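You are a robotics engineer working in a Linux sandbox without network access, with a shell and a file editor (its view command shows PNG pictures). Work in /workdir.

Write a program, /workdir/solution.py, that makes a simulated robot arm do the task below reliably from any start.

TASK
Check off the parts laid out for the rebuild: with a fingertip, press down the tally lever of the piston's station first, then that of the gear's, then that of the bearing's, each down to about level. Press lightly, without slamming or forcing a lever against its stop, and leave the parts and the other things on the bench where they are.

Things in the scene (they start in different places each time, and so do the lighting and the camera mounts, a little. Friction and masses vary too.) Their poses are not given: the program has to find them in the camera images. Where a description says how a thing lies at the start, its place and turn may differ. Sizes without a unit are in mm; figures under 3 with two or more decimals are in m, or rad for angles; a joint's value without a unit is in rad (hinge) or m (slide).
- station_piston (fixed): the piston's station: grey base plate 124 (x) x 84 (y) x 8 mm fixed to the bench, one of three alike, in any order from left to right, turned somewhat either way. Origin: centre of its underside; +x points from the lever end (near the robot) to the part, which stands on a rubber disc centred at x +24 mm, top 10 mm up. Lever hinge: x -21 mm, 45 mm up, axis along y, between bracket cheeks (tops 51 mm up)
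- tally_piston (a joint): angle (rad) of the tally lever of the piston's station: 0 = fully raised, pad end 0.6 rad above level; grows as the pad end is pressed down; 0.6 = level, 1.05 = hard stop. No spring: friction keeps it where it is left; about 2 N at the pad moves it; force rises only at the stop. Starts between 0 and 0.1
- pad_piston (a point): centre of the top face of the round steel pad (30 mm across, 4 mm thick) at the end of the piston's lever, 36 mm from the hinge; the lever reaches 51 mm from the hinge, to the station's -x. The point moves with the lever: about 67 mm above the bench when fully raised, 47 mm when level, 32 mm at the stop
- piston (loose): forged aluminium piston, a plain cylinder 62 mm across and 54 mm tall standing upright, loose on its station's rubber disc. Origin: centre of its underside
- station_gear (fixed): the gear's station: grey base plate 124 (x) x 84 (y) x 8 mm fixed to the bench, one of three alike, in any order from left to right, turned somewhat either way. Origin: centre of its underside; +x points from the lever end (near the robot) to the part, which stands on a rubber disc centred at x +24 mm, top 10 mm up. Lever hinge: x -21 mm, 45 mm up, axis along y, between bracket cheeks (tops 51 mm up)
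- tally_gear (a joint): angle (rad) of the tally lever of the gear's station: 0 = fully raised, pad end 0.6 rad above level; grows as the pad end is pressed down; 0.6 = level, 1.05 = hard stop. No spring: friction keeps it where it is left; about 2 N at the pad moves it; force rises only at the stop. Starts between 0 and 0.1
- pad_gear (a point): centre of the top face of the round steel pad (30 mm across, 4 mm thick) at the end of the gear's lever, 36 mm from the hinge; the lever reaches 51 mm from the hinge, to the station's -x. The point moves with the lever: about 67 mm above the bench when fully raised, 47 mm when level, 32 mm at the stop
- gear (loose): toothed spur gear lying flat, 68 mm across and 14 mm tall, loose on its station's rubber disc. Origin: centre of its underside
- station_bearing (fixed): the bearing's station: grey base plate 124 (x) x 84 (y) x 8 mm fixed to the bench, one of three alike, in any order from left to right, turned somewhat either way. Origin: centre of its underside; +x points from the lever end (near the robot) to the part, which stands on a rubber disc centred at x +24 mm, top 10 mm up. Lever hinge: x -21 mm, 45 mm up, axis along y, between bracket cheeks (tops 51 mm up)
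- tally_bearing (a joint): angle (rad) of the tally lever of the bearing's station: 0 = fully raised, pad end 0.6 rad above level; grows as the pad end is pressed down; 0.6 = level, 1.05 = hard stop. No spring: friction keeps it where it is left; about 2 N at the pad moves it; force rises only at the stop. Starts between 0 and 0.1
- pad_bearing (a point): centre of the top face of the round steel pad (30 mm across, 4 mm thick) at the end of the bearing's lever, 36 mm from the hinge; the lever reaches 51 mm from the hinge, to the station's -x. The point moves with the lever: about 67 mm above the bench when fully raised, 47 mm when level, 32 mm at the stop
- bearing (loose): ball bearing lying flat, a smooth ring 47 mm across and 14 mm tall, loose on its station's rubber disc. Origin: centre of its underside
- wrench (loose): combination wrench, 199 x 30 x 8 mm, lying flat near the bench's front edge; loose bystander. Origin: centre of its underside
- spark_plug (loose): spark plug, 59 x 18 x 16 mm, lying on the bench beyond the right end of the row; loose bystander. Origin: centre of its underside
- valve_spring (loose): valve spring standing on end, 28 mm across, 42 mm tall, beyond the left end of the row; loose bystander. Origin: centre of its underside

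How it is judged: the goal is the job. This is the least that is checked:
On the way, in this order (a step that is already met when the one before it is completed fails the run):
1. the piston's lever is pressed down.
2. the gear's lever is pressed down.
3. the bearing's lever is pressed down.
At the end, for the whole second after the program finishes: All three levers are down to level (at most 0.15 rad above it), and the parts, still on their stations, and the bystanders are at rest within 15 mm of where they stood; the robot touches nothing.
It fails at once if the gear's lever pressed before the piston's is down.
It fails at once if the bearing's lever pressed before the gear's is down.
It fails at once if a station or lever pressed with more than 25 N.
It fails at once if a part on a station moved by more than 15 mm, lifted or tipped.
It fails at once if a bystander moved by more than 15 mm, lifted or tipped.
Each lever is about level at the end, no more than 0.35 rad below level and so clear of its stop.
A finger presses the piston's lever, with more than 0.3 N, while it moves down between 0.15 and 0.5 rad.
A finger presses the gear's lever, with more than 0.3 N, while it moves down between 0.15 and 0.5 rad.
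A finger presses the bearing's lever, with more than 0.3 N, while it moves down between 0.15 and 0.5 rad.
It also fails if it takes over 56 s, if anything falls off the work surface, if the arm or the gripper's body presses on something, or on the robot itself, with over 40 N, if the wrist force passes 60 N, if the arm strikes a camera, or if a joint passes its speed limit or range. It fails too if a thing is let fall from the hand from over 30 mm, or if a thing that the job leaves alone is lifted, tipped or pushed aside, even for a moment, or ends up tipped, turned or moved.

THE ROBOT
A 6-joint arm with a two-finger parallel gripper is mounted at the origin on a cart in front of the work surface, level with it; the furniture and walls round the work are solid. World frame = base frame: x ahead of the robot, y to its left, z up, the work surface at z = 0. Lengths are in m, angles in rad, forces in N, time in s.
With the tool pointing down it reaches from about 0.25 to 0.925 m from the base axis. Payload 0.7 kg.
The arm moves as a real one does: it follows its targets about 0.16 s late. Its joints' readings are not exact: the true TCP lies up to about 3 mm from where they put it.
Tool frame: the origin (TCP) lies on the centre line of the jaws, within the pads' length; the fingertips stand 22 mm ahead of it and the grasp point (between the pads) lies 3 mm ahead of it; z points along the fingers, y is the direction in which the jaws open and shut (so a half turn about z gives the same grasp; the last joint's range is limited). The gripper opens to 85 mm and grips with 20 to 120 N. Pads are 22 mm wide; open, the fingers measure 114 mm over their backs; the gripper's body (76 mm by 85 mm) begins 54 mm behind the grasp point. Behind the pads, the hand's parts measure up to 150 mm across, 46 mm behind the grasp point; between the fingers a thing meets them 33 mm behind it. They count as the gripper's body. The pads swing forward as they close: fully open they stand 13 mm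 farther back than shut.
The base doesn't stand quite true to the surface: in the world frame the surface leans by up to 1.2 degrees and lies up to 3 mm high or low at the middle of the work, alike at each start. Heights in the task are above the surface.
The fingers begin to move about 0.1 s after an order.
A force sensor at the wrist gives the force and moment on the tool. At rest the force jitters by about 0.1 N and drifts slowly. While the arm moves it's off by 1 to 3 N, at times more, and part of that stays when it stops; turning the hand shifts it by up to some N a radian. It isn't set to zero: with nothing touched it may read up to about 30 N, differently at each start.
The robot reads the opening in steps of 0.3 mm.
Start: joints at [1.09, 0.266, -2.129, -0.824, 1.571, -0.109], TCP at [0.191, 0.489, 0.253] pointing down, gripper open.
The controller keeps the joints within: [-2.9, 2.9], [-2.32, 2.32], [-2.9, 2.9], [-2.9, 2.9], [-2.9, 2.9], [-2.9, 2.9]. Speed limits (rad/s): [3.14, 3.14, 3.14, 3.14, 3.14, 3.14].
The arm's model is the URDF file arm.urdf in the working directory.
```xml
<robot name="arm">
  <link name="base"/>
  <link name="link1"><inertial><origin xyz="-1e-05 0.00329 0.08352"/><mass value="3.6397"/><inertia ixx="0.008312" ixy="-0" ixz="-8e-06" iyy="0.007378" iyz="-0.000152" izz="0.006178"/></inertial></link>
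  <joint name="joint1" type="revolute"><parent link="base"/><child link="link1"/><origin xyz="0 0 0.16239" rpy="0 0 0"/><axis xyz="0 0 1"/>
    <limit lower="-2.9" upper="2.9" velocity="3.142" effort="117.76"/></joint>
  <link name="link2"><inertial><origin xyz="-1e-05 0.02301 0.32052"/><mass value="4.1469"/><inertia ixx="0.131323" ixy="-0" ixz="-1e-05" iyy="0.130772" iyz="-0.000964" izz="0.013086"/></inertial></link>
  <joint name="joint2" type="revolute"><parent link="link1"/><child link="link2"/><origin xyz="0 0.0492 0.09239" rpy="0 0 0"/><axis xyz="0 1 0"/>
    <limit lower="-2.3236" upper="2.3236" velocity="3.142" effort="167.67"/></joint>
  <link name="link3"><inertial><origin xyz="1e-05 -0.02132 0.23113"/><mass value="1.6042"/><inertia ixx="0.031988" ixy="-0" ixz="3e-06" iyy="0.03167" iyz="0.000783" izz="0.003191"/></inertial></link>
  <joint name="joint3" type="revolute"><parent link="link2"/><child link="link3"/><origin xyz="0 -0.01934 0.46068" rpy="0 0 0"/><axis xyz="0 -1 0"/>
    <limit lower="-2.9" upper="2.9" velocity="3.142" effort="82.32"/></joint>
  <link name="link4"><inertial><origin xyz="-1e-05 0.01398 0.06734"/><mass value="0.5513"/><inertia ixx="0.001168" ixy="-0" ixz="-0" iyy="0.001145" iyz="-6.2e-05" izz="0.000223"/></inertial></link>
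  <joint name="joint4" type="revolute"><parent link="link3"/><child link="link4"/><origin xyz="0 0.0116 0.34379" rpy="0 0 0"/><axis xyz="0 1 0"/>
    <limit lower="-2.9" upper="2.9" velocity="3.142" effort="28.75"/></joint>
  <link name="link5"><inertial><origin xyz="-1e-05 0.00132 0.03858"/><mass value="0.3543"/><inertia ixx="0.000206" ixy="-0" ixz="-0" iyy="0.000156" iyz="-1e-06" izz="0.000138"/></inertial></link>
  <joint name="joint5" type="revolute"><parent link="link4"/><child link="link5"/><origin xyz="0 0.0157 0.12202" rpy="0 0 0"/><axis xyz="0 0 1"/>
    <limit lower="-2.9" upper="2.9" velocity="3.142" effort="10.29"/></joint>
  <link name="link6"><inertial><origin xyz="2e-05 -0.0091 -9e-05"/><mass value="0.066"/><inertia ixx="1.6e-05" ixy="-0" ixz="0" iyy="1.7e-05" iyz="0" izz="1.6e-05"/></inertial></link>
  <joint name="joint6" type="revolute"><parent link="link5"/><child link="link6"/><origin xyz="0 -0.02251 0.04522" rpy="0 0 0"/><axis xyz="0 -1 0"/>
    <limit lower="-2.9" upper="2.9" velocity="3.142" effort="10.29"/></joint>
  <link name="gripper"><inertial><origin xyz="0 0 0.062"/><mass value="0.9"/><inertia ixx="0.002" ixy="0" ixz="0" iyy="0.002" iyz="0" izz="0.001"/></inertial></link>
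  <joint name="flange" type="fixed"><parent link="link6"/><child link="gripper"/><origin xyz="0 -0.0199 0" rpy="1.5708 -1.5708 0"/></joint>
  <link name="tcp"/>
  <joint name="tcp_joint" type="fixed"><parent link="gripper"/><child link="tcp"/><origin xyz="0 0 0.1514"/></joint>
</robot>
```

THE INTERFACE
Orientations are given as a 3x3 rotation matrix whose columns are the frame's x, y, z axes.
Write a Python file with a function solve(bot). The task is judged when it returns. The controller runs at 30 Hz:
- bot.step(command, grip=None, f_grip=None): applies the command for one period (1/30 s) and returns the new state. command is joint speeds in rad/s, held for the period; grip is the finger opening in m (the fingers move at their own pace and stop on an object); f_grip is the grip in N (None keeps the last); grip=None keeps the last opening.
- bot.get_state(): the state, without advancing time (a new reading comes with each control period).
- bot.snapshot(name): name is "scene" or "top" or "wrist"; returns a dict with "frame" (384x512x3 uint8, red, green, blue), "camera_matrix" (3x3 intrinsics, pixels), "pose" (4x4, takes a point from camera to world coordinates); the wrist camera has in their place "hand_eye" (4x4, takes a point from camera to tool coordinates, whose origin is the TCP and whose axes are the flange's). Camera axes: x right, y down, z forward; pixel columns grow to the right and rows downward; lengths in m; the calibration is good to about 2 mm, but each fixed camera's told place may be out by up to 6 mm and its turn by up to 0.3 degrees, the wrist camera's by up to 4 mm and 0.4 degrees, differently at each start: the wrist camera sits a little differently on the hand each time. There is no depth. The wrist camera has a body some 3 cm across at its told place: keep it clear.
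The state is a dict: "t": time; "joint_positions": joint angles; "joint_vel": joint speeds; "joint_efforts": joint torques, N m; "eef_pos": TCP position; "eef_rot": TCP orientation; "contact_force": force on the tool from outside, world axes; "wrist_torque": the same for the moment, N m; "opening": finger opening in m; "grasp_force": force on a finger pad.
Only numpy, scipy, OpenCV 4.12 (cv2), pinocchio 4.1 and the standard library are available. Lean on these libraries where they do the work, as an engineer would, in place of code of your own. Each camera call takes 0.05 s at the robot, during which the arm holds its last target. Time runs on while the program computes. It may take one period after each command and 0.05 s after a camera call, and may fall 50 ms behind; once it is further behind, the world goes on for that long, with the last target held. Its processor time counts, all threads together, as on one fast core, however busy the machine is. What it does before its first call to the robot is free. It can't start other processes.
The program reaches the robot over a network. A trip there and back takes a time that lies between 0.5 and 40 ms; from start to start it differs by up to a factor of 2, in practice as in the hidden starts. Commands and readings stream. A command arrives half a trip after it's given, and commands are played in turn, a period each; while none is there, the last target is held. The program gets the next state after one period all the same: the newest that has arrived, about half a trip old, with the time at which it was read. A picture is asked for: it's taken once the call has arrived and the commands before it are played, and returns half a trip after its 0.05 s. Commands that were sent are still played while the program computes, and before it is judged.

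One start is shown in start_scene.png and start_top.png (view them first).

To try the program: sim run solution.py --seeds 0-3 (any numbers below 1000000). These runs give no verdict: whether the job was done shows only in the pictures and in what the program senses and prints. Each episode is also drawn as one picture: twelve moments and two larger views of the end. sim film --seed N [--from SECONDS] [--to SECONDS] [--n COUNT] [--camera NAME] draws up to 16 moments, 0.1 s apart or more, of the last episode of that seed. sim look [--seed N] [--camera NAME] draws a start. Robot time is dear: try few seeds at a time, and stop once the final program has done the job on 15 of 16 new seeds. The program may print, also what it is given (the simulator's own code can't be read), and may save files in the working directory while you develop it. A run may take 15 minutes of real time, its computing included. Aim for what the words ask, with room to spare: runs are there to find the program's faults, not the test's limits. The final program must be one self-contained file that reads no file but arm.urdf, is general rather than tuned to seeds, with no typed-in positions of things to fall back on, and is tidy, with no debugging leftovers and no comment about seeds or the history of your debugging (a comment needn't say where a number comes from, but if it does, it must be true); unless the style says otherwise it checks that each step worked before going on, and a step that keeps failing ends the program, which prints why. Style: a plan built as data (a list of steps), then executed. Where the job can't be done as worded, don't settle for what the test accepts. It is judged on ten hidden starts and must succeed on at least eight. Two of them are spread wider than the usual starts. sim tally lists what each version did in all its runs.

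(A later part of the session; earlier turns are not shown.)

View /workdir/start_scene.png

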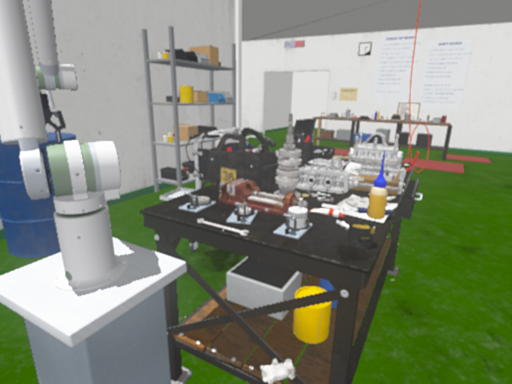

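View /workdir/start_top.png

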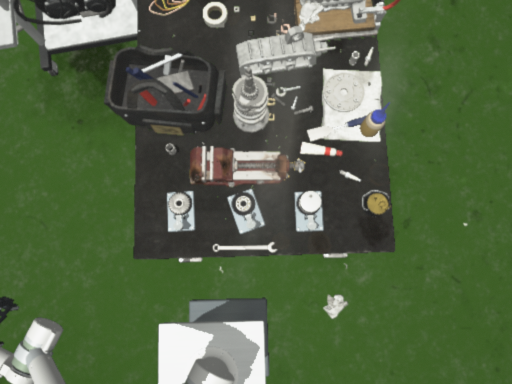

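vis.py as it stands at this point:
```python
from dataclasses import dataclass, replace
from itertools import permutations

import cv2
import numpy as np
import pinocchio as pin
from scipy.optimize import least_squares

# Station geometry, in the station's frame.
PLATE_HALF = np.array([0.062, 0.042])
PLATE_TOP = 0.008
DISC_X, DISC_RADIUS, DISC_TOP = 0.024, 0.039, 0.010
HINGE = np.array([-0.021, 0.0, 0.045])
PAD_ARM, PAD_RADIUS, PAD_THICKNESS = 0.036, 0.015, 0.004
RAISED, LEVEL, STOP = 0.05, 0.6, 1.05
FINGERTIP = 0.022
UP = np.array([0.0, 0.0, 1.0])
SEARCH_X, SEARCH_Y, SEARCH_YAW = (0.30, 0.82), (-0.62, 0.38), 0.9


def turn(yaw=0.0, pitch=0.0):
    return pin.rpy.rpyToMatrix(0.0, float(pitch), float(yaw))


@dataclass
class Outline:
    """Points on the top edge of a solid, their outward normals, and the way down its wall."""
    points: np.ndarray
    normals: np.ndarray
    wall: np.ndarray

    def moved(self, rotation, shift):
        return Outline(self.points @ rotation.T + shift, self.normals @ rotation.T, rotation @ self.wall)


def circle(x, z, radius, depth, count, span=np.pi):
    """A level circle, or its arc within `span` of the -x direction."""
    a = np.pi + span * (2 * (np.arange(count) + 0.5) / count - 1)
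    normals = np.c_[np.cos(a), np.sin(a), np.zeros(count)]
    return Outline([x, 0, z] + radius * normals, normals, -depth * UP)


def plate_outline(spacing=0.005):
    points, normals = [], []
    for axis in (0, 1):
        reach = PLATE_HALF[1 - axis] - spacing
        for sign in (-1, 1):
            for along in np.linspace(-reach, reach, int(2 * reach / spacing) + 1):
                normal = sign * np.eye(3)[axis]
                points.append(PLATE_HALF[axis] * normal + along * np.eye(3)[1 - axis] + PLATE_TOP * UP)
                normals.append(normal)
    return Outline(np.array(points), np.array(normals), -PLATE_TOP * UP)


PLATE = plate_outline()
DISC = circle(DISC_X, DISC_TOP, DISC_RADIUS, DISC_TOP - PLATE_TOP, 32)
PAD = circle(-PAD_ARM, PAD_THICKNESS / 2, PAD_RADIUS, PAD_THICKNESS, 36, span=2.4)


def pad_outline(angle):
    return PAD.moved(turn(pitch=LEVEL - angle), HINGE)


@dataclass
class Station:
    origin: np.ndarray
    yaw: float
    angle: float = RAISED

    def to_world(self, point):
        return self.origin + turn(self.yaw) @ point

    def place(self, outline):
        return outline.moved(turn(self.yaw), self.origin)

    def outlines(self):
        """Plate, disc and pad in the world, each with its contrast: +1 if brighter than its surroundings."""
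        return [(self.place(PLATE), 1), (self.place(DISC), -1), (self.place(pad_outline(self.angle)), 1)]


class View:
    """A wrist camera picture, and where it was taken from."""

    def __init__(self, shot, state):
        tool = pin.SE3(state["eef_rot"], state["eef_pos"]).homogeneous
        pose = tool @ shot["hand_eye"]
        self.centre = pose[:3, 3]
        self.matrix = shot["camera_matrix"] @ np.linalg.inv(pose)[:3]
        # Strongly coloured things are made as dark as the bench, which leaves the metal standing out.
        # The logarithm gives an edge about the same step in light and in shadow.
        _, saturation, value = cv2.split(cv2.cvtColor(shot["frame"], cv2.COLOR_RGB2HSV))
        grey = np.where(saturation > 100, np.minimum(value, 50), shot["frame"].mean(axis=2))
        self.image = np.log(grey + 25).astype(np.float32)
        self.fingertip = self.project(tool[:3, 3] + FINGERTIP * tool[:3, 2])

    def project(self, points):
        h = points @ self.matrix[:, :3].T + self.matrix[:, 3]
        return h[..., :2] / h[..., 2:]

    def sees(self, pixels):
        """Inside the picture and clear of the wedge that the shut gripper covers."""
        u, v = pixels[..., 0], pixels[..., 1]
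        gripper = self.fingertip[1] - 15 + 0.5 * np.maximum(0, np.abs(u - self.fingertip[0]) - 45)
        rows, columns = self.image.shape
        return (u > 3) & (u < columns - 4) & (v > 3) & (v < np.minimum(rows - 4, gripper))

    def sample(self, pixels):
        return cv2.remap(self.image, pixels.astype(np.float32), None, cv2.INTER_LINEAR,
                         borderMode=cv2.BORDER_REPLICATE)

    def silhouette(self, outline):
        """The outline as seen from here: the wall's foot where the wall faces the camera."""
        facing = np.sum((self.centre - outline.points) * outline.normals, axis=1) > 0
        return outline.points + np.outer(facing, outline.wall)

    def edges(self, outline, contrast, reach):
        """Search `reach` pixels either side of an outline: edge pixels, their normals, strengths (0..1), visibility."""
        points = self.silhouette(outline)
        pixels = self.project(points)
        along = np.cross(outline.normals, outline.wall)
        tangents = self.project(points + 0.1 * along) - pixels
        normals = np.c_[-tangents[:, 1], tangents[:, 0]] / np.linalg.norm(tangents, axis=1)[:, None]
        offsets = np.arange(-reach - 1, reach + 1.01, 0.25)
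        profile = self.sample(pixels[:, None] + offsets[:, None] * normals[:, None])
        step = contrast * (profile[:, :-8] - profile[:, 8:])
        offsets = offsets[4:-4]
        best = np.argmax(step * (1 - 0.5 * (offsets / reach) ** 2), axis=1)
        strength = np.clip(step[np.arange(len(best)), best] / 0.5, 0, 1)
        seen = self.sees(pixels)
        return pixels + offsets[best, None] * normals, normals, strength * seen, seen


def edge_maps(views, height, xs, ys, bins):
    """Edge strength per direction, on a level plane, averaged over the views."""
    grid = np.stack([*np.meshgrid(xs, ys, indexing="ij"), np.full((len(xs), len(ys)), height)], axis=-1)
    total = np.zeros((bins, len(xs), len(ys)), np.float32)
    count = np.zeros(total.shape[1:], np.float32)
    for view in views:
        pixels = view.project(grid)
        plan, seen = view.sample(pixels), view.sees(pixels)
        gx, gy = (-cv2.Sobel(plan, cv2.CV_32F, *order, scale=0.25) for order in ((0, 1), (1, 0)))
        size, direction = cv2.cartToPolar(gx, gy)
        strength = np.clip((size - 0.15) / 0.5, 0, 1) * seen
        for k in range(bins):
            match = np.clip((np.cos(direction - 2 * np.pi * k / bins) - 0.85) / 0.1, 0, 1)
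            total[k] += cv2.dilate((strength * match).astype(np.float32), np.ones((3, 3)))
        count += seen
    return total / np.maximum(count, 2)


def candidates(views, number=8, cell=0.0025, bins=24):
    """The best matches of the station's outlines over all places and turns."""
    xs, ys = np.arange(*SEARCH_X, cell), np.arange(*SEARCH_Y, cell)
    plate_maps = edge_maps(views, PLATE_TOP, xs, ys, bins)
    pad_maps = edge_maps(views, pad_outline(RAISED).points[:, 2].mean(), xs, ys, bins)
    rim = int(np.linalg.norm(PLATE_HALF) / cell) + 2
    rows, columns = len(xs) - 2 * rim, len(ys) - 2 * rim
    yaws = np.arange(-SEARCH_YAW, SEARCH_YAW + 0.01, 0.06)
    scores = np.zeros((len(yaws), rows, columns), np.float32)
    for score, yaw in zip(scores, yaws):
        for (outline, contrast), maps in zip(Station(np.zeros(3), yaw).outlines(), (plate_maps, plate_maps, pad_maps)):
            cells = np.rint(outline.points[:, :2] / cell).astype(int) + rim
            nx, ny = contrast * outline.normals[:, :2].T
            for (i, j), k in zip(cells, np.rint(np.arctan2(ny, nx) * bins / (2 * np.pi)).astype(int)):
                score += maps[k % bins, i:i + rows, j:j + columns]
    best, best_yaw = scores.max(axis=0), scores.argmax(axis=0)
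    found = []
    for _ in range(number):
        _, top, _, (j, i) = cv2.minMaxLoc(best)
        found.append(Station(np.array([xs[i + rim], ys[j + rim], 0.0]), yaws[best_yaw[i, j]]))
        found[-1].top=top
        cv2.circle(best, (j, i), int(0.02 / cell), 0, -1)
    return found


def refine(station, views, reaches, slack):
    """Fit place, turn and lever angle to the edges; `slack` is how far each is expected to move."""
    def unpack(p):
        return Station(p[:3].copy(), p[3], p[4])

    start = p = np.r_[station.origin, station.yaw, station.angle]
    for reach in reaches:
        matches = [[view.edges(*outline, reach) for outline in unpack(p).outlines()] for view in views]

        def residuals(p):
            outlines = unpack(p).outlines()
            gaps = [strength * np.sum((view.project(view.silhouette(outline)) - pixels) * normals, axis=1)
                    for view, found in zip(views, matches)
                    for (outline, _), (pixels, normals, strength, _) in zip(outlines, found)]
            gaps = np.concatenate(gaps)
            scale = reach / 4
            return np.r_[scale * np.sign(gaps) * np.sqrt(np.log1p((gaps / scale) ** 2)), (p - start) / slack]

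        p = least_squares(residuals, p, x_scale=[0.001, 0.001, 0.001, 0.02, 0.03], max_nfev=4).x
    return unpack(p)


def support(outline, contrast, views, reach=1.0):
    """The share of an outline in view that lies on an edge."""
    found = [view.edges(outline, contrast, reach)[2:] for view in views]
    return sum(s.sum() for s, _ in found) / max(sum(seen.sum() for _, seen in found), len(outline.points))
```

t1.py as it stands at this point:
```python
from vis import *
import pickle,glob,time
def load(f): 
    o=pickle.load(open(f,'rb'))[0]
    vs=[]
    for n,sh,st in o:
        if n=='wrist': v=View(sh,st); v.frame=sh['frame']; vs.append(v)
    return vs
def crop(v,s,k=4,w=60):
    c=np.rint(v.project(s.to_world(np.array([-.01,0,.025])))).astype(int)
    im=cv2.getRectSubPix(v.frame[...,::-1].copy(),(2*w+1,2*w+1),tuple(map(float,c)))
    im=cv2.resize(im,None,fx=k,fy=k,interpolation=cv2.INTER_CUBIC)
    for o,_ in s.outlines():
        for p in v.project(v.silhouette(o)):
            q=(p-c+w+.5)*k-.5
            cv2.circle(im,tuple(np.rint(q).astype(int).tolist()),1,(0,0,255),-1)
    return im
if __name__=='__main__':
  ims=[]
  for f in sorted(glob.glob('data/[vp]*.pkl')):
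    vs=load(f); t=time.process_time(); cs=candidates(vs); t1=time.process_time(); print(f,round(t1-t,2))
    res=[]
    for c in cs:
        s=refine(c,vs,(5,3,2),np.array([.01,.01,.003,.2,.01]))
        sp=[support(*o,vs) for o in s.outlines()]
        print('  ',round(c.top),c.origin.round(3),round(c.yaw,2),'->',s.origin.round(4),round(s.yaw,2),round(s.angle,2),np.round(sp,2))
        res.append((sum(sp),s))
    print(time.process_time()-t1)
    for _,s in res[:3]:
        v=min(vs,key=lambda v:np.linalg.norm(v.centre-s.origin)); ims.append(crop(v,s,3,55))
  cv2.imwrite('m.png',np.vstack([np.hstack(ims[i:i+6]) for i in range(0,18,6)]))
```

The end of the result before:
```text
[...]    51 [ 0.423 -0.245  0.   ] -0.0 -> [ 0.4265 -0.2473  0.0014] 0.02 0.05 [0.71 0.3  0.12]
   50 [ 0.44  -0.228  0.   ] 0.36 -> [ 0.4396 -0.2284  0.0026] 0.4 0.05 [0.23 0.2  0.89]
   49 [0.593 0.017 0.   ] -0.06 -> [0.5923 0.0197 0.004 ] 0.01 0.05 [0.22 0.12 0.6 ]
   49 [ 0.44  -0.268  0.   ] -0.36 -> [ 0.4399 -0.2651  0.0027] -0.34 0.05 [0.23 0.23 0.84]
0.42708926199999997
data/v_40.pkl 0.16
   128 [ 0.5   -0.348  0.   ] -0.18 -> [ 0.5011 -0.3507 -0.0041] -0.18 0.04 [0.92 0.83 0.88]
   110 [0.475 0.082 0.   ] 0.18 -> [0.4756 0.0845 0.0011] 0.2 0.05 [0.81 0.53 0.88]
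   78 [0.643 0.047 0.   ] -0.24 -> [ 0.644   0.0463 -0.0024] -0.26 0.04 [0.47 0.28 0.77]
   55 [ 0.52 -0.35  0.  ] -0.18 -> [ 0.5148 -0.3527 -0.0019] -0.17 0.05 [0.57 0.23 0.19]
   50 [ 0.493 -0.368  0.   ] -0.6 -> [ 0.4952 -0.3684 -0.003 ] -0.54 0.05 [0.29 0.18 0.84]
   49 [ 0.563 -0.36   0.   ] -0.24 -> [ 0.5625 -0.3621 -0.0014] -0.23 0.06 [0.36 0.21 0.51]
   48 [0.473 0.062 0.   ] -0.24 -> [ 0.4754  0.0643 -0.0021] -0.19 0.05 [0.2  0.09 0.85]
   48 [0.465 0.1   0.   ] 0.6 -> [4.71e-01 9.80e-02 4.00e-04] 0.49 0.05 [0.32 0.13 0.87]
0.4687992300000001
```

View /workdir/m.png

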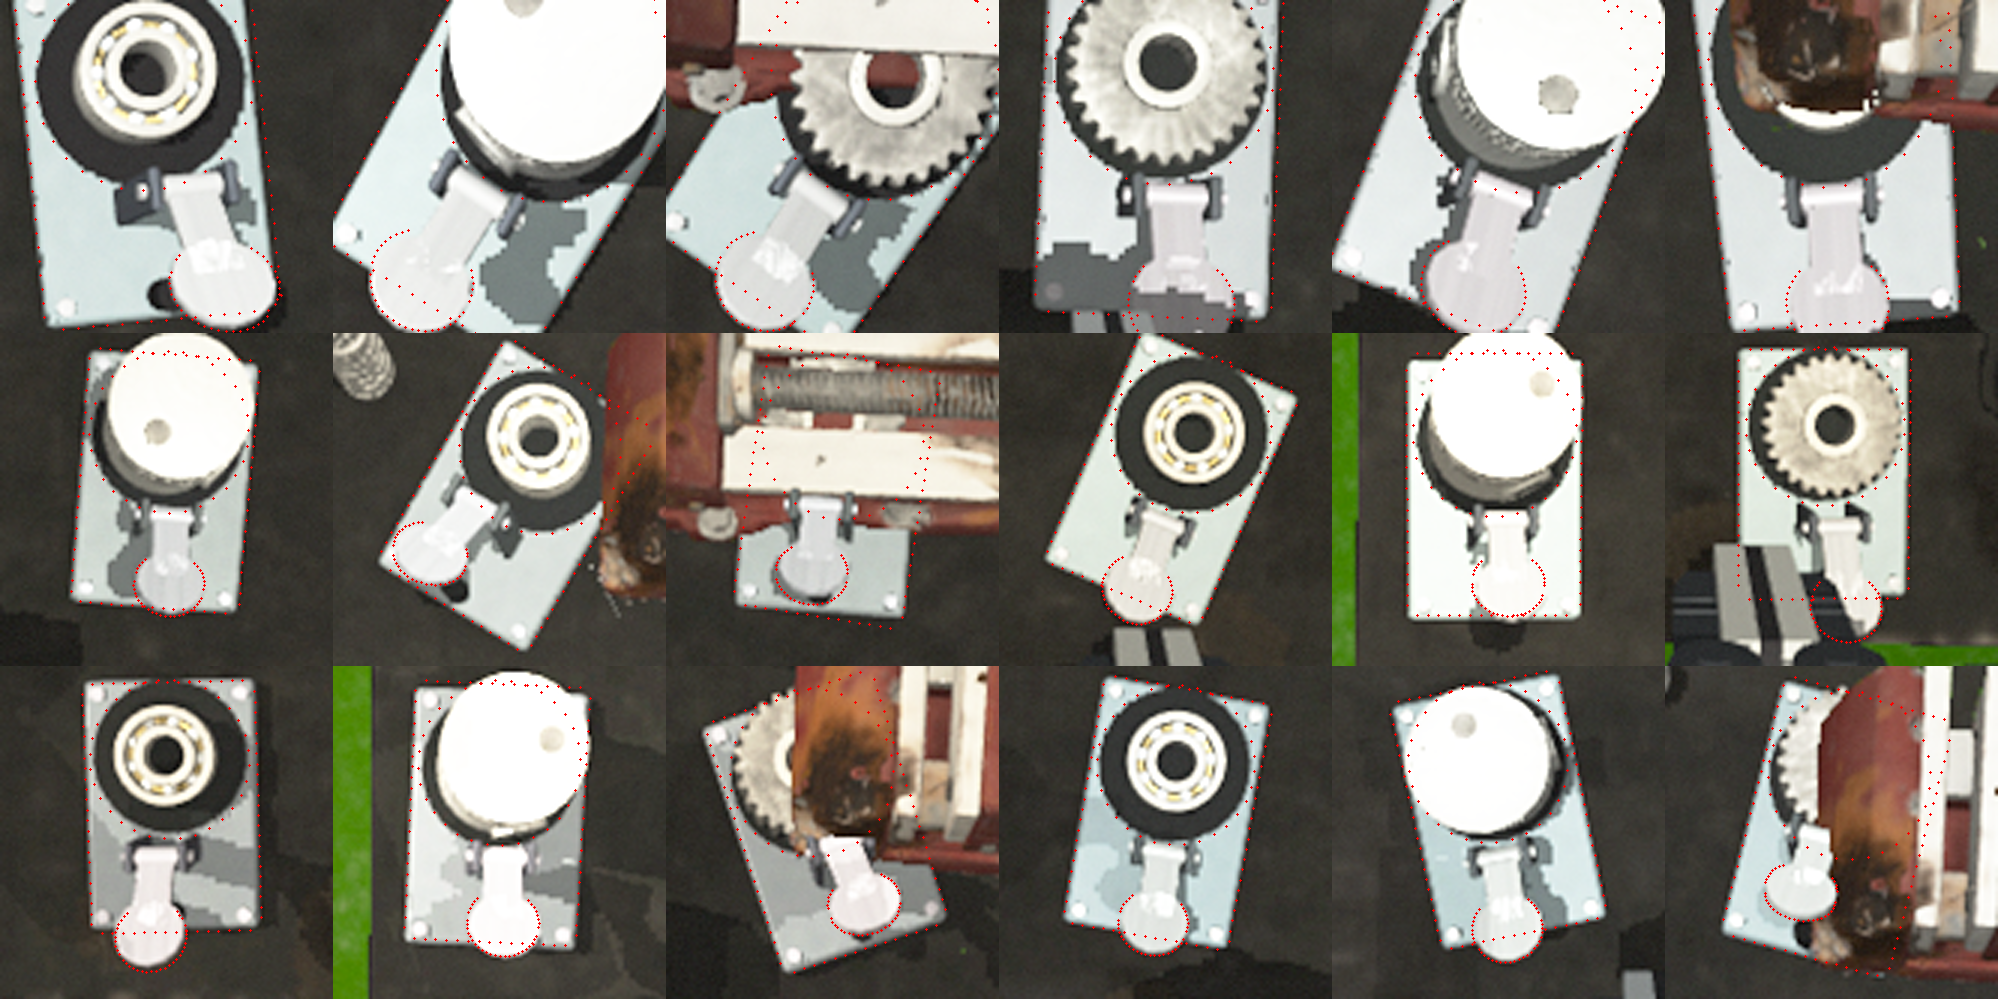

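```bash
cd /workdir; cat > vis.py <<'E'
from dataclasses import dataclass, replace
from itertools import permutations

import cv2
import numpy as np
import pinocchio as pin
from scipy.optimize import least_squares

# Station geometry, in the station's frame.
PLATE_HALF, PLATE_TOP = np.array([0.062, 0.042]), 0.008
DISC_X, DISC_RADIUS, DISC_TOP = 0.024, 0.040, 0.010
HINGE = np.array([-0.021, 0.0, 0.045])
PAD_ARM, PAD_RADIUS, PAD_THICKNESS = 0.036, 0.015, 0.004
RAISED, LEVEL, STOP = 0.05, 0.6, 1.05
FINGERTIP = 0.022
UP = np.array([0.0, 0.0, 1.0])
SEARCH_X, SEARCH_Y, SEARCH_YAW = (0.30, 0.82), (-0.62, 0.38), 0.9


def turn(yaw=0.0, pitch=0.0):
    return pin.rpy.rpyToMatrix(0.0, float(pitch), float(yaw))


# ---------------------------------------------------------------- the station's model

@dataclass
class Outline:
    """Points on the top edge of a solid."""
    points: np.ndarray
    normals: np.ndarray     # outward
    wall: np.ndarray        # from the top edge to the foot of the wall below it
    contrast: int = 1       # +1 if brighter than its surroundings, -1 if darker
    low: bool = False       # lies so low that only plate and bench can be its background

    def moved(self, rotation, shift):
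        return replace(self, points=self.points @ rotation.T + shift,
                       normals=self.normals @ rotation.T, wall=rotation @ self.wall)


def circle(x, z, radius, depth, span=np.pi, count=36, **looks):
    """A level circle, or its arc within `span` of the -x direction."""
    a = np.pi + span * (2 * (np.arange(count) + 0.5) / count - 1)
    normals = np.c_[np.cos(a), np.sin(a), np.zeros(count)]
    return Outline([x, 0, z] + radius * normals, normals, -depth * UP, **looks)


def plate_outline(spacing=0.005):
    points, normals = [], []
    for axis in (0, 1):
        reach = PLATE_HALF[1 - axis] - spacing
        for normal in (-np.eye(3)[axis], np.eye(3)[axis]):
            for along in np.linspace(-reach, reach, int(2 * reach / spacing) + 1):
                points.append(PLATE_HALF[axis] * normal + along * np.eye(3)[1 - axis] + PLATE_TOP * UP)
                normals.append(normal)
    return Outline(np.array(points), np.array(normals), -PLATE_TOP * UP, low=True)


PLATE = plate_outline()
DISC = circle(DISC_X, DISC_TOP, DISC_RADIUS, DISC_TOP - PLATE_TOP, contrast=-1, low=True)
PAD = circle(-PAD_ARM, PAD_THICKNESS / 2, PAD_RADIUS, PAD_THICKNESS, span=2.4)


@dataclass
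class Station:
    origin: np.ndarray
    yaw: float
    angle: float = RAISED

    def to_world(self, point):
        return self.origin + turn(self.yaw) @ point

    def place(self, outline):
        return outline.moved(turn(self.yaw), self.origin)

    def pad(self):
        return self.place(PAD.moved(turn(pitch=LEVEL - self.angle), HINGE))

    def outlines(self):
        return [self.place(PLATE), self.place(DISC), self.pad()]


# ---------------------------------------------------------------- vision

def sample(image, pixels):
    return cv2.remap(image, pixels.astype(np.float32), None, cv2.INTER_LINEAR,
                     borderMode=cv2.BORDER_REPLICATE)


class View:
    """A wrist camera picture, and where it was taken from."""

    def __init__(self, shot, state):
        tool = pin.SE3(state["eef_rot"], state["eef_pos"]).homogeneous
        pose = tool @ shot["hand_eye"]
        self.centre = pose[:3, 3]
        self.matrix = shot["camera_matrix"] @ np.linalg.inv(pose)[:3]
        self.fingertip = self.project(tool[:3, 3] + FINGERTIP * tool[:3, 2])
        # Strongly coloured things are made as dark as the bench, which leaves the metal standing out.
        frame = shot["frame"].astype(np.float32)
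        most, least = frame.max(axis=2), frame.min(axis=2)
        coloured = most - least > 0.35 * most + 8
        self.coloured = coloured.astype(np.float32)
        self.grey = np.where(coloured, np.minimum(most, 50), frame.mean(axis=2)) + 25

    def project(self, points):
        h = points @ self.matrix[:, :3].T + self.matrix[:, 3]
        return h[..., :2] / h[..., 2:]

    def sees(self, pixels):
        """Inside the picture and clear of the wedge that the shut gripper covers."""
        u, v = pixels[..., 0], pixels[..., 1]
        gripper = self.fingertip[1] - 15 + 0.5 * np.maximum(0, np.abs(u - self.fingertip[0]) - 45)
        rows, columns = self.grey.shape
        return (u > 3) & (u < columns - 4) & (v > 3) & (v < np.minimum(rows - 4, gripper))

    def silhouette(self, outline):
        """The outline as seen from here: the wall's foot where the wall faces the camera."""
        facing = np.sum((self.centre - outline.points) * outline.normals, axis=1) > 0
        return outline.points + np.outer(facing, outline.wall)

    def edges(self, outline, reach):
        """Search `reach` pixels either side of an outline.

        Returns the edge pixels, their normals, their strengths (0 to 1) and which are in view.
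        """
        points = self.silhouette(outline)
        pixels = self.project(points)
        tangents = self.project(points + 0.1 * np.cross(outline.normals, outline.wall)) - pixels
        normals = np.c_[-tangents[:, 1], tangents[:, 0]] / np.linalg.norm(tangents, axis=1)[:, None]
        offsets = np.arange(-reach, reach + 0.01, 0.25)
        line = pixels[:, None] + offsets[:, None] * normals[:, None]
        inside, outside = (sample(self.grey, line + side * normals[:, None]) for side in (-1, 1))
        step = outline.contrast * (inside - outside) * (1 - 0.3 * (offsets / reach) ** 2)
        best = np.arange(len(pixels)), np.argmax(step, axis=1)
        # As a ratio, an edge is about as strong in shadow as in light.
        strength = np.clip(outline.contrast * np.log(inside[best] / outside[best]) / 0.5, 0, 1)
        if outline.low:
            across = line[best][:, None] + np.arange(-3, 4)[:, None] * normals[:, None]
            strength *= sample(self.coloured, across).mean(axis=1) < 0.1
        seen = self.sees(pixels)
        return line[best], normals, strength * seen, seen


def support(outline, views, reach=1.0):
    """The share of an outline in view that lies on an edge."""
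    found = [view.edges(outline, reach)[2:] for view in views]
    return sum(s.sum() for s, _ in found) / max(sum(seen.sum() for _, seen in found), len(outline.points))


def edge_maps(views, height, xs, ys, bins):
    """Edge strength per direction on a level plane, averaged over the views."""
    grid = np.stack([*np.meshgrid(xs, ys, indexing="ij"), np.full((len(xs), len(ys)), height)], axis=-1)
    total = np.zeros((bins, len(xs), len(ys)), np.float32)
    count = np.zeros(total.shape[1:], np.float32)
    for view in views:
        pixels = view.project(grid)
        plan, seen = np.log(sample(view.grey, pixels)), view.sees(pixels)
        gx, gy = (-cv2.Sobel(plan, cv2.CV_32F, *order, scale=0.25) for order in ((0, 1), (1, 0)))
        size, direction = cv2.cartToPolar(gx, gy)
        strength = np.clip((size - 0.15) / 0.5, 0, 1) * seen
        for k in range(bins):
            match = np.clip((np.cos(direction - 2 * np.pi * k / bins) - 0.85) / 0.1, 0, 1)
            total[k] += cv2.dilate(strength * match, np.ones((3, 3)))
        count += seen
    return total / np.maximum(count, 2)


def search(views, number=3, cell=0.0025, bins=24):
    """The best matches of the station's outlines over all places and turns, no two overlapping."""
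    xs, ys = np.arange(*SEARCH_X, cell), np.arange(*SEARCH_Y, cell)
    plate_maps = edge_maps(views, PLATE_TOP, xs, ys, bins)
    pad_maps = edge_maps(views, Station(np.zeros(3), 0.0).pad().points[:, 2].mean(), xs, ys, bins)
    rim = int(np.linalg.norm(PLATE_HALF) / cell) + 2
    rows, columns = len(xs) - 2 * rim, len(ys) - 2 * rim
    yaws = np.arange(-SEARCH_YAW, SEARCH_YAW + 0.01, 0.06)
    scores = np.zeros((len(yaws), rows, columns), np.float32)
    for score, yaw in zip(scores, yaws):
        for outline in Station(np.zeros(3), yaw).outlines():
            maps = plate_maps if outline.low else pad_maps
            cells = np.rint(outline.points[:, :2] / cell).astype(int) + rim
            nx, ny = outline.contrast * outline.normals[:, :2].T
            for (i, j), k in zip(cells, np.rint(np.arctan2(ny, nx) * bins / (2 * np.pi)).astype(int)):
                score += maps[k % bins, i:i + rows, j:j + columns]
    best, best_yaw = scores.max(axis=0), scores.argmax(axis=0)
    found = []
    for _ in range(number):
        _, top, _, (j, i) = cv2.minMaxLoc(best)
        found.append(Station(np.array([xs[i + rim], ys[j + rim], 0.0]), yaws[best_yaw[i, j]]))
        found[-1].top=top
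        axes = tuple(int(1.9 * half / cell) for half in PLATE_HALF[::-1])
        cv2.ellipse(best, (j, i), axes, -np.degrees(found[-1].yaw), 0, 360, 0, -1)
    return found


def refine(station, views, reaches, slack):
    """Fit origin, yaw and lever angle to the edges; `slack` is how far each is expected to be out."""
    def unpack(p):
        return Station(p[:3].copy(), p[3], p[4])

    def residuals(p, matches, reach):
        outlines = unpack(p).outlines()
        gaps = np.concatenate([
            strength * np.sum((view.project(view.silhouette(outline)) - pixels) * normals, axis=1)
            for view, found in zip(views, matches)
            for outline, (pixels, normals, strength, _) in zip(outlines, found)])
        # A Cauchy loss on the edges only, so that the prior keeps its hold.
        scale = reach / 4
        return np.r_[scale * np.sign(gaps) * np.sqrt(np.log1p((gaps / scale) ** 2)), (p - start) / slack]

    start = p = np.r_[station.origin, station.yaw, station.angle]
    for reach in reaches:
        matches = [[view.edges(outline, reach) for outline in unpack(p).outlines()] for view in views]
        p = least_squares(residuals, p, args=(matches, reach), x_scale=slack, max_nfev=5).x
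    return unpack(p)
E
cat > t1.py <<'E'
from vis import *
import pickle,glob,time
def load(f): 
    o=pickle.load(open(f,'rb'))[0]
    vs=[]
    for n,sh,st in o:
        if n=='wrist': v=View(sh,st); v.frame=sh['frame']; vs.append(v)
    return vs
def crop(v,s,k=4,w=60,extra=[]):
    c=np.rint(v.project(s.to_world(np.array([-.01,0,.025])))).astype(int)
    im=cv2.getRectSubPix(v.frame[...,::-1].copy(),(2*w+1,2*w+1),tuple(map(float,c)))
    im=cv2.resize(im,None,fx=k,fy=k,interpolation=cv2.INTER_CUBIC)
    for o in s.outlines()+extra:
        for p in v.project(v.silhouette(o)):
            q=(p-c+w+.5)*k-.5
            cv2.circle(im,tuple(np.rint(q).astype(int).tolist()),1,(0,0,255),-1)
    return im
C=dict(pist=(circle(DISC_X,.064,.031,.001),1),gear=(circle(DISC_X,.024,.0325,.001),1.5),ghole=(circle(DISC_X,.024,.008,.001,contrast=-1),1),bear=(circle(DISC_X,.024,.0235,.001),1),bhole=(circle(DISC_X,.024,.010,.001,contrast=-1),1))
if __name__=='__main__':
  ims=[]
  for f in sorted(glob.glob('data/[vp]*.pkl')):
    vs=load(f); t=time.process_time(); cs=search(vs,4); t1=time.process_time(); print(f,round(t1-t,2))
    res=[]
    for c in cs:
        s=refine(c,vs,(4,3,2),np.array([.01,.01,.005,.2,.02]))
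        sp=[support(o,vs) for o in s.outlines()]
        print('  ',round(c.top),s.origin.round(4),round(s.yaw,2),round(s.angle,2),np.round(sp,2),{k:round(float(support(s.place(o),vs,r)),2) for k,(o,r) in C.items()})
        res.append((sum(sp),s))
    for _,s in res[:3]:
        v=min(vs,key=lambda v:np.linalg.norm(v.centre-s.origin)); ims.append(crop(v,s,3,55))
  cv2.imwrite('m.png',np.vstack([np.hstack(ims[i:i+6]) for i in range(0,18,6)]))
E
python t1.py
```

View /workdir/m.png

```text
data/p17992222138.pkl 0.54
   132 [ 0.5149 -0.378  -0.0027] 0.08 0.04 [0.81 0.56 0.93] {'pist': 0.21, 'gear': 0.36, 'ghole': 0.58, 'bear': 0.64, 'bhole': 0.61}
   100 [0.5705 0.1234 0.0017] -0.55 0.06 [0.71 0.41 0.67] {'pist': 0.61, 'gear': 0.39, 'ghole': 0.03, 'bear': 0.15, 'bhole': 0.03}
   85 [ 5.515e-01 -1.224e-01 -5.000e-04] -0.59 0.05 [0.54 0.31 0.64] {'pist': 0.27, 'gear': 0.46, 'ghole': 0.84, 'bear': 0.05, 'bhole': 0.73}
   37 [ 0.6381 -0.0395 -0.0021] -0.34 0.06 [0.08 0.04 0.39] {'pist': 0.04, 'gear': 0.13, 'ghole': 0.02, 'bear': 0.1, 'bhole': 0.06}
data/p17992222140.pkl 0.68
   126 [ 4.789e-01 -3.317e-01  1.000e-04] -0.05 0.04 [0.86 0.47 0.91] {'pist': 0.26, 'gear': 0.73, 'ghole': 0.86, 'bear': 0.06, 'bhole': 0.95}
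   108 [ 0.4936 -0.1445  0.0012] -0.37 0.04 [0.76 0.37 0.82] {'pist': 0.82, 'gear': 0.48, 'ghole': 0.01, 'bear': 0.17, 'bhole': 0.01}
   96 [0.5688 0.0243 0.002 ] 0.07 0.05 [0.58 0.36 0.73] {'pist': 0.19, 'gear': 0.13, 'ghole': 0.21, 'bear': 0.4, 'bhole': 0.19}
   34 [ 6.40e-01 -3.57e-02 -4.00e-04] -0.31 0.06 [0.06 0.03 0.36] {'pist': 0.03, 'gear': 0.12, 'ghole': 0.0, 'bear': 0.07, 'bhole': 0.02}
data/v_10.pkl 0.3
   101 [ 0.5332 -0.373  -0.003 ] -0.08 0.04 [0.83 0.53 0.71] {'pist': 0.82, 'gear': 0.48, 'ghole': 0.04, 'bear': 0.18, 'bhole': 0.05}
   101 [ 0.6231  0.0994 -0.002 ] -0.55 0.04 [0.68 0.47 0.66] {'pist': 0.18, 'gear': 0.27, 'ghole': 0.85, 'bear': 0.95, 'bhole': 0.9}
   68 [ 0.5904 -0.1271 -0.0042] -0.09 0.03 [0.43 0.2  0.5 ] {'pist': 0.09, 'gear': 0.43, 'ghole': 0.51, 'bear': 0.11, 'bhole': 0.34}
   39 [ 0.6428 -0.3144 -0.0045] -0.67 0.06 [0.14 0.14 0.56] {'pist': 0.26, 'gear': 0.26, 'ghole': 0.0, 'bear': 0.24, 'bhole': 0.0}
data/v_17.pkl 0.2
   127 [ 0.4725 -0.1917  0.0014] -0.4 0.02 [0.83 0.69 0.75] {'pist': 0.32, 'gear': 0.21, 'ghole': 0.97, 'bear': 1.0, 'bhole': 1.0}
   100 [0.5543 0.1696 0.0071] 0.01 0.06 [0.78 0.45 0.68] {'pist': 0.85, 'gear': 0.49, 'ghole': 0.03, 'bear': 0.25, 'bhole': 0.04}
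   99 [ 0.4325 -0.3986  0.0013] 0.0 0.04 [0.92 0.58 0.89] {'pist': 0.31, 'gear': 0.8, 'ghole': 0.82, 'bear': 0.05, 'bhole': 0.78}
   41 [ 0.6502 -0.323  -0.0072] -0.66 0.06 [0.13 0.14 0.65] {'pist': 0.35, 'gear': 0.24, 'ghole': 0.0, 'bear': 0.25, 'bhole': 0.0}
data/v_23.pkl 0.33
   131 [ 0.4427 -0.2471  0.0015] 0.02 0.02 [0.91 0.71 0.89] {'pist': 0.31, 'gear': 0.19, 'ghole': 0.88, 'bear': 0.93, 'bhole': 0.87}
   101 [0.5178 0.1742 0.0071] -0.05 0.03 [0.79 0.48 0.79] {'pist': 0.57, 'gear': 0.45, 'ghole': 0.05, 'bear': 0.12, 'bhole': 0.05}
   91 [0.5916 0.0353 0.0041] 0.31 0.05 [0.59 0.27 0.74] {'pist': 0.1, 'gear': 0.42, 'ghole': 0.26, 'bear': 0.15, 'bhole': 0.3}
   41 [ 0.6464 -0.3235 -0.0063] -0.66 0.06 [0.12 0.16 0.58] {'pist': 0.29, 'gear': 0.22, 'ghole': 0.0, 'bear': 0.27, 'bhole': 0.0}
data/v_40.pkl 0.31
   128 [ 0.5011 -0.3512 -0.0035] -0.18 0.03 [0.9  0.61 0.9 ] {'pist': 0.24, 'gear': 0.37, 'ghole': 0.98, 'bear': 1.0, 'bhole': 0.97}
   111 [0.4758 0.0845 0.002 ] 0.2 0.04 [0.81 0.49 0.89] {'pist': 0.59, 'gear': 0.55, 'ghole': 0.0, 'bear': 0.15, 'bhole': 0.0}
   79 [ 0.6443  0.0458 -0.0022] -0.27 0.04 [0.4  0.22 0.77] {'pist': 0.11, 'gear': 0.32, 'ghole': 0.1, 'bear': 0.07, 'bhole': 0.09}
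   40 [ 0.6417 -0.312  -0.0019] -0.68 0.06 [0.12 0.12 0.54] {'pist': 0.27, 'gear': 0.26, 'ghole': 0.0, 'bear': 0.22, 'bhole': 0.0}
```

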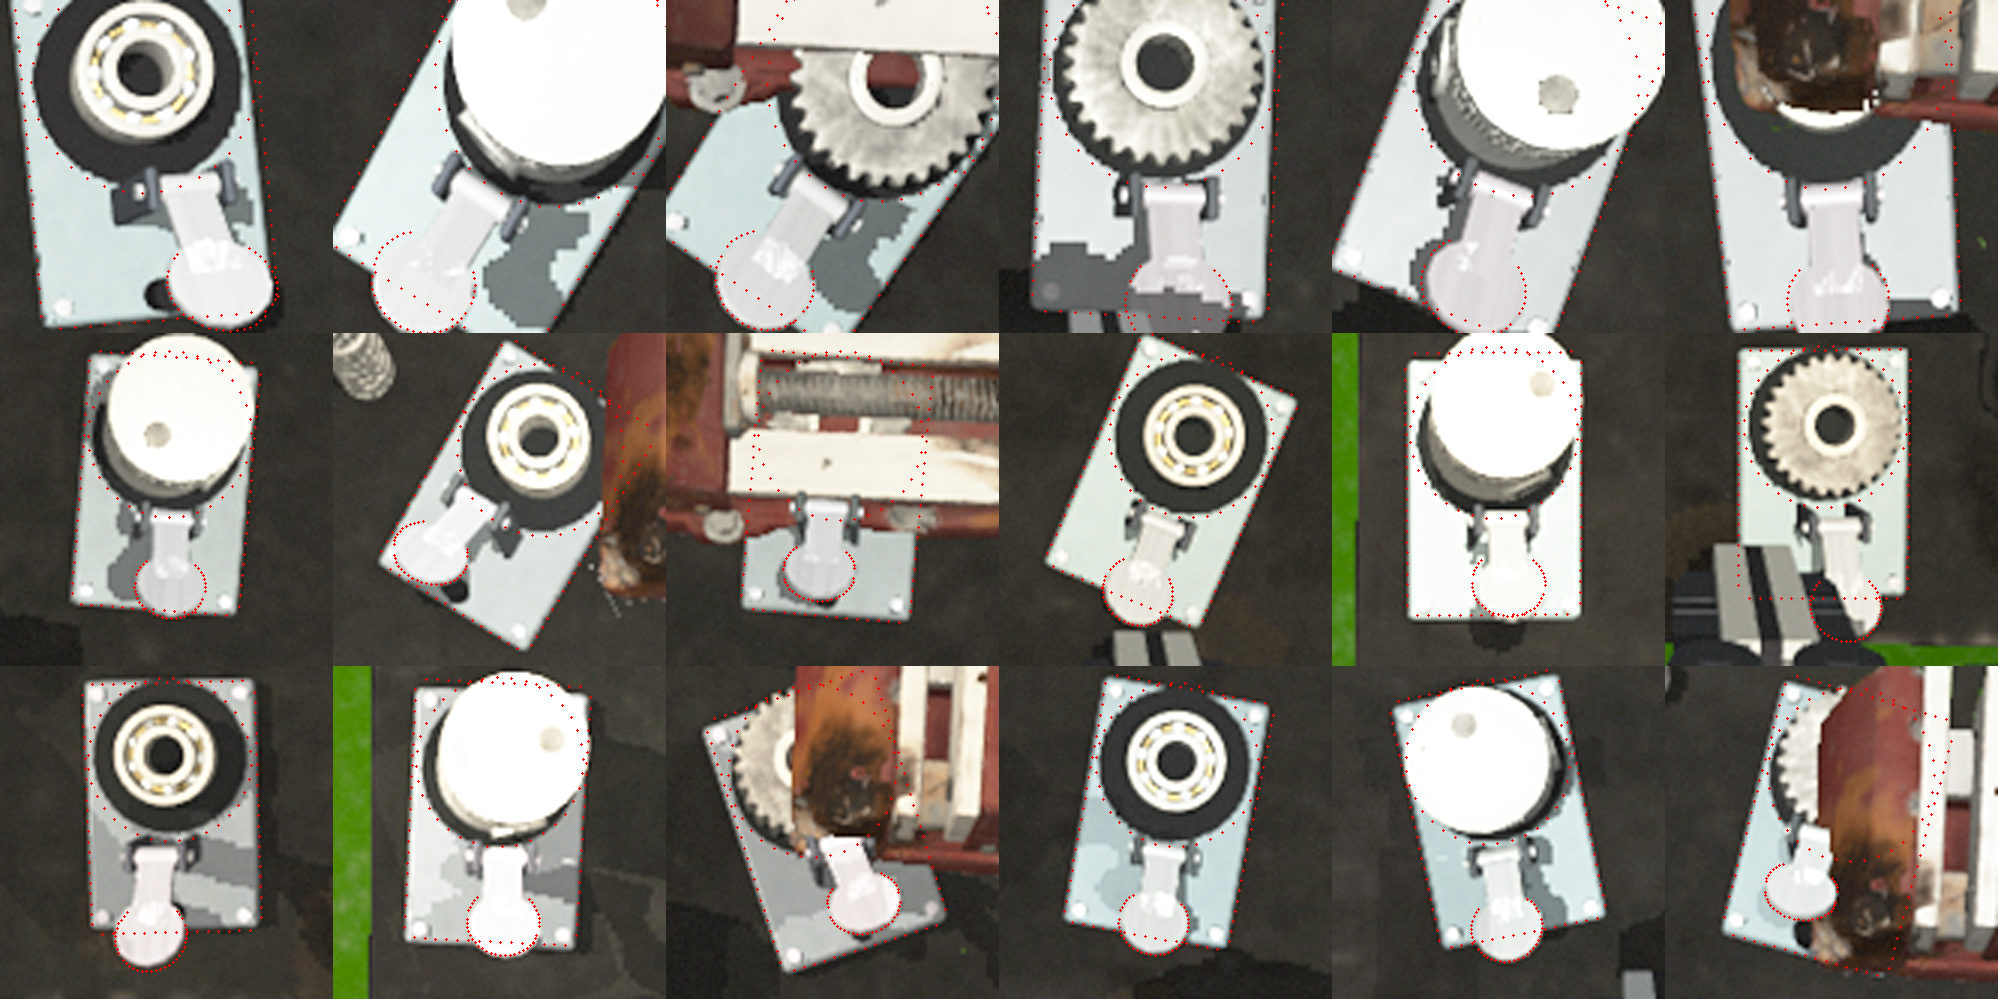

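```bash
cd /workdir; python - <<'E'
v=open('vis.py').read()
body=v[v.index("def turn("):]
body=body.replace("        found[-1].top=top\n","").replace("_, top, _, (j, i) = cv2.minMaxLoc(best)","j, i = cv2.minMaxLoc(best)[3]")
body=body.replace('''PAD = circle(-PAD_ARM, PAD_THICKNESS / 2, PAD_RADIUS, PAD_THICKNESS, span=2.4)
''','''PAD = circle(-PAD_ARM, PAD_THICKNESS / 2, PAD_RADIUS, PAD_THICKNESS, span=2.4)   # about the hinge

# The circles that tell the parts apart, and how each speaks for or against each part.
MARKS = [
    circle(DISC_X, DISC_TOP + 0.054, 0.031, 0.001),                # the piston's crown
    circle(DISC_X, DISC_TOP + 0.014, 0.0325, 0.001),               # the gear's teeth
    circle(DISC_X, DISC_TOP + 0.014, 0.0235, 0.001),               # the bearing's outer ring
    circle(DISC_X, DISC_TOP + 0.014, 0.009, 0.001, contrast=-1),   # a bore
]
MARK_WEIGHTS = {"piston": (1.5, 0, 0, -0.5), "gear": (0, 1, -1, 0.5), "bearing": (0, 0, 1.5, 0)}
''')
head='''"""Press the tally levers of the piston's, the gear's and the bearing's stations down to level.

The stations are found by fitting a model of their outlines to wrist camera pictures. Each lever
is pressed with the shut fingertips along its own arc, and its angle is then measured again.
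"""
from dataclasses import dataclass, replace
from itertools import permutations

import cv2
import numpy as np
import pinocchio as pin
from scipy.optimize import least_squares

# Station geometry, in the station's frame.
PLATE_HALF, PLATE_TOP = np.array([0.062, 0.042]), 0.008
DISC_X, DISC_RADIUS, DISC_TOP = 0.024, 0.039, 0.010
HINGE = np.array([-0.021, 0.0, 0.045])
PAD_ARM, PAD_RADIUS, PAD_THICKNESS = 0.036, 0.015, 0.004
RAISED, LEVEL, STOP = 0.05, 0.6, 1.05       # lever angles
ABOUT_LEVEL = (0.52, 0.90)

# The robot.
PERIOD = 1 / 30
FINGERTIP = 0.022                           # ahead of the TCP
JOINT_SPEED = 1.6                           # peak, rad/s
SETTLE = 0.4                                # s from the last command until the arm is still
TIME_LIMIT = 56.0

# Looking: the region searched, and the TCP poses from which pictures are taken.
SEARCH_X, SEARCH_Y, SEARCH_YAW = (0.30, 0.82), (-0.62, 0.38), 0.9
SWEEP = [(0.42, y, 0.30) for y in (0.18, 0.01, -0.16, -0.33)]
SWEEP_PITCH = -0.22
CLOSE_UPS = [(-0.065, y, 0.165) for y in (-0.075, 0.075)]   # in the station's frame

# Pressing.
TRAVEL_HEIGHT = 0.165                       # of the TCP between stations
RIM_INSET = 0.009                           # from the pad's outer rim to the middle of the fingertips
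CLEARANCE = 0.010                           # above the raised pad, where the slow stroke begins
PRESS_SPEED = 0.02                          # mean, m/s
FORCE_LIMIT = 10.0

UP = np.array([0.0, 0.0, 1.0])


class StepFailed(Exception):
    pass


'''
tail='''

def read_lever(station, views):
    """The station refitted with its lever free to stand anywhere, and how well the pad is seen."""
    swung = [replace(station, angle=angle) for angle in np.arange(0.0, STOP, 0.03)]
    best = max(swung, key=lambda s: support(s.pad(), views))
    best = refine(best, views, (2, 1.5), slack=(0.001, 0.001, 0.001, 0.01, 0.1))
    return best, support(best.pad(), views)


# ---------------------------------------------------------------- the arm

def pointing_down(yaw, pitch=0.0):
    return turn(yaw, pitch) @ np.diag([1.0, -1.0, -1.0])


def ease(duration):
    """Minimum-jerk progress from 0 to 1, one value a period."""
    u = np.linspace(0, 1, int(np.ceil(duration / PERIOD)) + 1)[1:]
    return u ** 3 * (10 - 15 * u + 6 * u ** 2)


class Arm:
    """Moves the arm, with the gripper shut."""

    def __init__(self, bot):
        self.bot = bot
        self.model = pin.buildModelFromUrdf("arm.urdf")
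        self.data = self.model.createData()
        self.tcp = self.model.getFrameId("tcp")
        self.state = bot.get_state()
        self.target = np.array(self.state["joint_positions"])

    def pose(self, joints):
        pin.framesForwardKinematics(self.model, self.data, joints)
        return self.data.oMf[self.tcp].copy()

    def joints_for(self, position, rotation):
        joints = self.target.copy()
        for _ in range(100):
            pose = self.pose(joints)
            error = np.r_[position - pose.translation, pin.log3(rotation @ pose.rotation.T)]
            if np.linalg.norm(error) < 1e-6 and np.all(np.abs(joints) < self.model.upperPositionLimit - 0.05):
                return joints
            jacobian = pin.computeFrameJacobian(self.model, self.data, joints, self.tcp, pin.LOCAL_WORLD_ALIGNED)
            change = np.linalg.lstsq(jacobian, error, rcond=1e-4)[0]
            joints += change / max(1.0, np.abs(change).max() / 0.3)
        raise StepFailed(f"the arm cannot reach {np.round(position, 3)}")

    def command(self, joints):
        self.state = self.bot.step((joints - self.target) / PERIOD, grip=0.0)
        self.target = joints

    def hold(self, duration):
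        for _ in range(round(duration / PERIOD)):
            self.command(self.target)

    def move(self, position, rotation):
        """A free move, above everything on the bench."""
        start, change = self.target, self.joints_for(position, rotation) - self.target
        for u in ease(max(0.7, 1.9 * np.abs(change).max() / JOINT_SPEED)):
            self.command(start + u * change)

    def follow(self, path, speed, force_limit=np.inf):
        """Take the TCP through the points of `path`. Returns False if a force stopped it early."""
        pose, rest = self.pose(self.target), self.state["contact_force"]
        path = np.vstack([pose.translation, path])
        distance = np.r_[0, np.cumsum(np.linalg.norm(np.diff(path, axis=0), axis=1))]
        for u in ease(max(0.3, distance[-1] / speed)):
            position = np.array([np.interp(u * distance[-1], distance, axis) for axis in path.T])
            self.command(self.joints_for(position, pose.rotation))
            if np.linalg.norm(self.state["contact_force"] - rest) > force_limit:
                return False
        return True

    def rise(self):
        position = self.pose(self.target).translation
        self.follow([position + max(0.0, TRAVEL_HEIGHT - position[2]) * UP], speed=0.12)

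    def look(self, position, rotation):
        self.move(position, rotation)
        self.hold(SETTLE)
        shot = self.bot.snapshot("wrist")
        return View(shot, self.bot.get_state())


# ---------------------------------------------------------------- the steps

class Job:
    """The steps of the plan. Each checks its own result, and raises StepFailed if it is not good."""

    def __init__(self, bot):
        self.arm = Arm(bot)
        self.views = []
        self.stations = []
        self.station_of = {}
        self.extra_depth = {}

    def close_ups(self, station):
        """A picture from each side of the lever, the nearer side first."""
        here = self.arm.state["eef_pos"]
        places = sorted(map(station.to_world, CLOSE_UPS), key=lambda p: np.linalg.norm(p - here))
        return [self.arm.look(place, pointing_down(station.yaw)) for place in places]

    def find_stations(self):
        self.views += [self.arm.look(place, pointing_down(0.0, SWEEP_PITCH)) for place in SWEEP]
        found = [refine(s, self.views, (4, 3, 2), slack=(0.01, 0.01, 0.005, 0.2, 0.02))
                 for s in search(self.views)]
        if min(support(s.place(PLATE), self.views) for s in found) < 0.2:
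            raise StepFailed("fewer than three stations are in sight")
        self.stations = sorted(found, key=lambda s: s.origin[1])

    def measure_station(self, index):
        views = self.close_ups(self.stations[index])
        station = refine(self.stations[index], views, (6, 4, 2, 1.5), slack=(0.005, 0.005, 0.005, 0.1, 0.03))
        if support(station.pad(), views) + support(station.place(PLATE), views) < 0.5:
            raise StepFailed("the close-ups do not fit a station")
        self.stations[index] = station
        self.views += views

    def identify_parts(self):
        """Each part is on one station, so a hidden part is known from the other two."""
        marks = [[support(s.place(mark), self.views, reach=2.0) for mark in MARKS] for s in self.stations]
        ranked = sorted(((sum(np.dot(MARK_WEIGHTS[part], seen) for part, seen in zip(order, marks)), order)
                         for order in permutations(MARK_WEIGHTS)), reverse=True)
        (best, order), (second, _) = ranked[:2]
        if best - second < 0.05:
            raise StepFailed("the parts cannot be told apart")
        self.station_of = dict(zip(order, self.stations))
        print(f"from right to left: {', '.join(order)} (margin {best - second:.2f})")

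    def stroke(self, station, extra_depth):
        """Press to level. The fingertips keep to the arc of the pad's rim, so that they do not rub."""
        rim = np.array([-PAD_ARM - PAD_RADIUS, 0.0, PAD_THICKNESS / 2])
        offset = np.array([RIM_INSET, 0.0, FINGERTIP - extra_depth])
        arc = [station.to_world(HINGE + turn(pitch=LEVEL - angle) @ rim + offset)
               for angle in np.linspace(min(station.angle, LEVEL - 0.05), LEVEL, 12)]
        ready = arc[0] + (CLEARANCE + extra_depth) * UP
        self.arm.move(np.r_[ready[:2], TRAVEL_HEIGHT], pointing_down(station.yaw))
        free = self.arm.follow([ready], 0.07, FORCE_LIMIT)
        if free:
            self.arm.hold(SETTLE)
            free = self.arm.follow(arc, PRESS_SPEED, FORCE_LIMIT)
        if free:
            self.arm.hold(SETTLE)
        self.arm.rise()
        return free

    def press_lever(self, part):
        station, depth = self.station_of[part], self.extra_depth.get(part, 0.0)
        free = station.angle >= ABOUT_LEVEL[0] or self.stroke(station, depth)
        station, seen = read_lever(station, self.close_ups(station))
        self.station_of[part] = station
        print(f"{part}: lever at {station.angle:.2f} rad (level is {LEVEL}), pad seen {seen:.2f}")
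        if station.angle > ABOUT_LEVEL[1]:
            raise StepFailed("the lever is too far below level")
        if station.angle < ABOUT_LEVEL[0]:
            if not free:
                raise StepFailed("the fingers met something firm")
            shortfall = (PAD_ARM + PAD_RADIUS) * np.sin(LEVEL - station.angle)
            self.extra_depth[part] = min(depth + shortfall, 0.006)
            raise StepFailed("the lever is still above level")

    def withdraw(self):
        self.arm.rise()
        self.arm.hold(SETTLE)
        if self.arm.state["eef_pos"][2] < TRAVEL_HEIGHT - 0.02:
            raise StepFailed("the hand is not clear of the bench")


# Each step: the action, its arguments, and how many tries it gets.
PLAN = [
    (Job.find_stations, (), 2),
    (Job.measure_station, (0,), 2),
    (Job.measure_station, (1,), 2),
    (Job.measure_station, (2,), 2),
    (Job.identify_parts, (), 1),
    (Job.press_lever, ("piston",), 3),
    (Job.press_lever, ("gear",), 3),
    (Job.press_lever, ("bearing",), 3),
    (Job.withdraw, (), 2),
]


def solve(bot):
    job = Job(bot)
    for action, arguments, tries in PLAN:
        name = " ".join([action.__name__, *map(str, arguments)])
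        for _ in range(tries):
            try:
                action(job, *arguments)
                break
            except StepFailed as failure:
                print(f"{name}: {failure}")
        else:
            print(f"stopped: {name} did not work")
            job.arm.rise()
            return
    print("done")
'''
open('solution.py','w').write(head+body+tail)
E
cat > wrap.txt <<'E'


_solve = solve
def solve(bot):
    import pickle, time
    class W:
        shots=[]; log=[]
        def step(s,*a,**k):
            r=bot.step(*a,**k); s.log.append(r); return r
        def get_state(s): return bot.get_state()
        def snapshot(s,n):
            r=bot.snapshot(n); s.shots.append((n,r,bot.get_state())); return r
    w=W()
    try: _solve(w)
    finally: pickle.dump((w.shots,w.log),open('data/last.pkl','wb'))
E
cat > dev.sh <<'E'
cat solution.py wrap.txt > dev.py
for s in "$@"; do sim run dev.py --seeds $s; mv data/last.pkl data/r_$s.pkl; done
E
bash dev.sh 0
```

```text
seed 0: ran (37.21 s, 0.33 s of it while the program computed)
  peaks (forces smoothed over 0.04 s; joint_speed as a share of its limit): {'wrist_N': 3.37, 'joint_speed': 0.48}
  printed:
    from right to left: piston, gear, bearing (margin 1.96)
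    piston: lever at 0.56 rad (level is 0.6), pad seen 0.90
    gear: lever at 0.56 rad (level is 0.6), pad seen 0.90
    bearing: lever at 0.57 rad (level is 0.6), pad seen 0.90
    done
seed 0 drawn, picture: /workdir/pics/film_8_0.png
1 run
```

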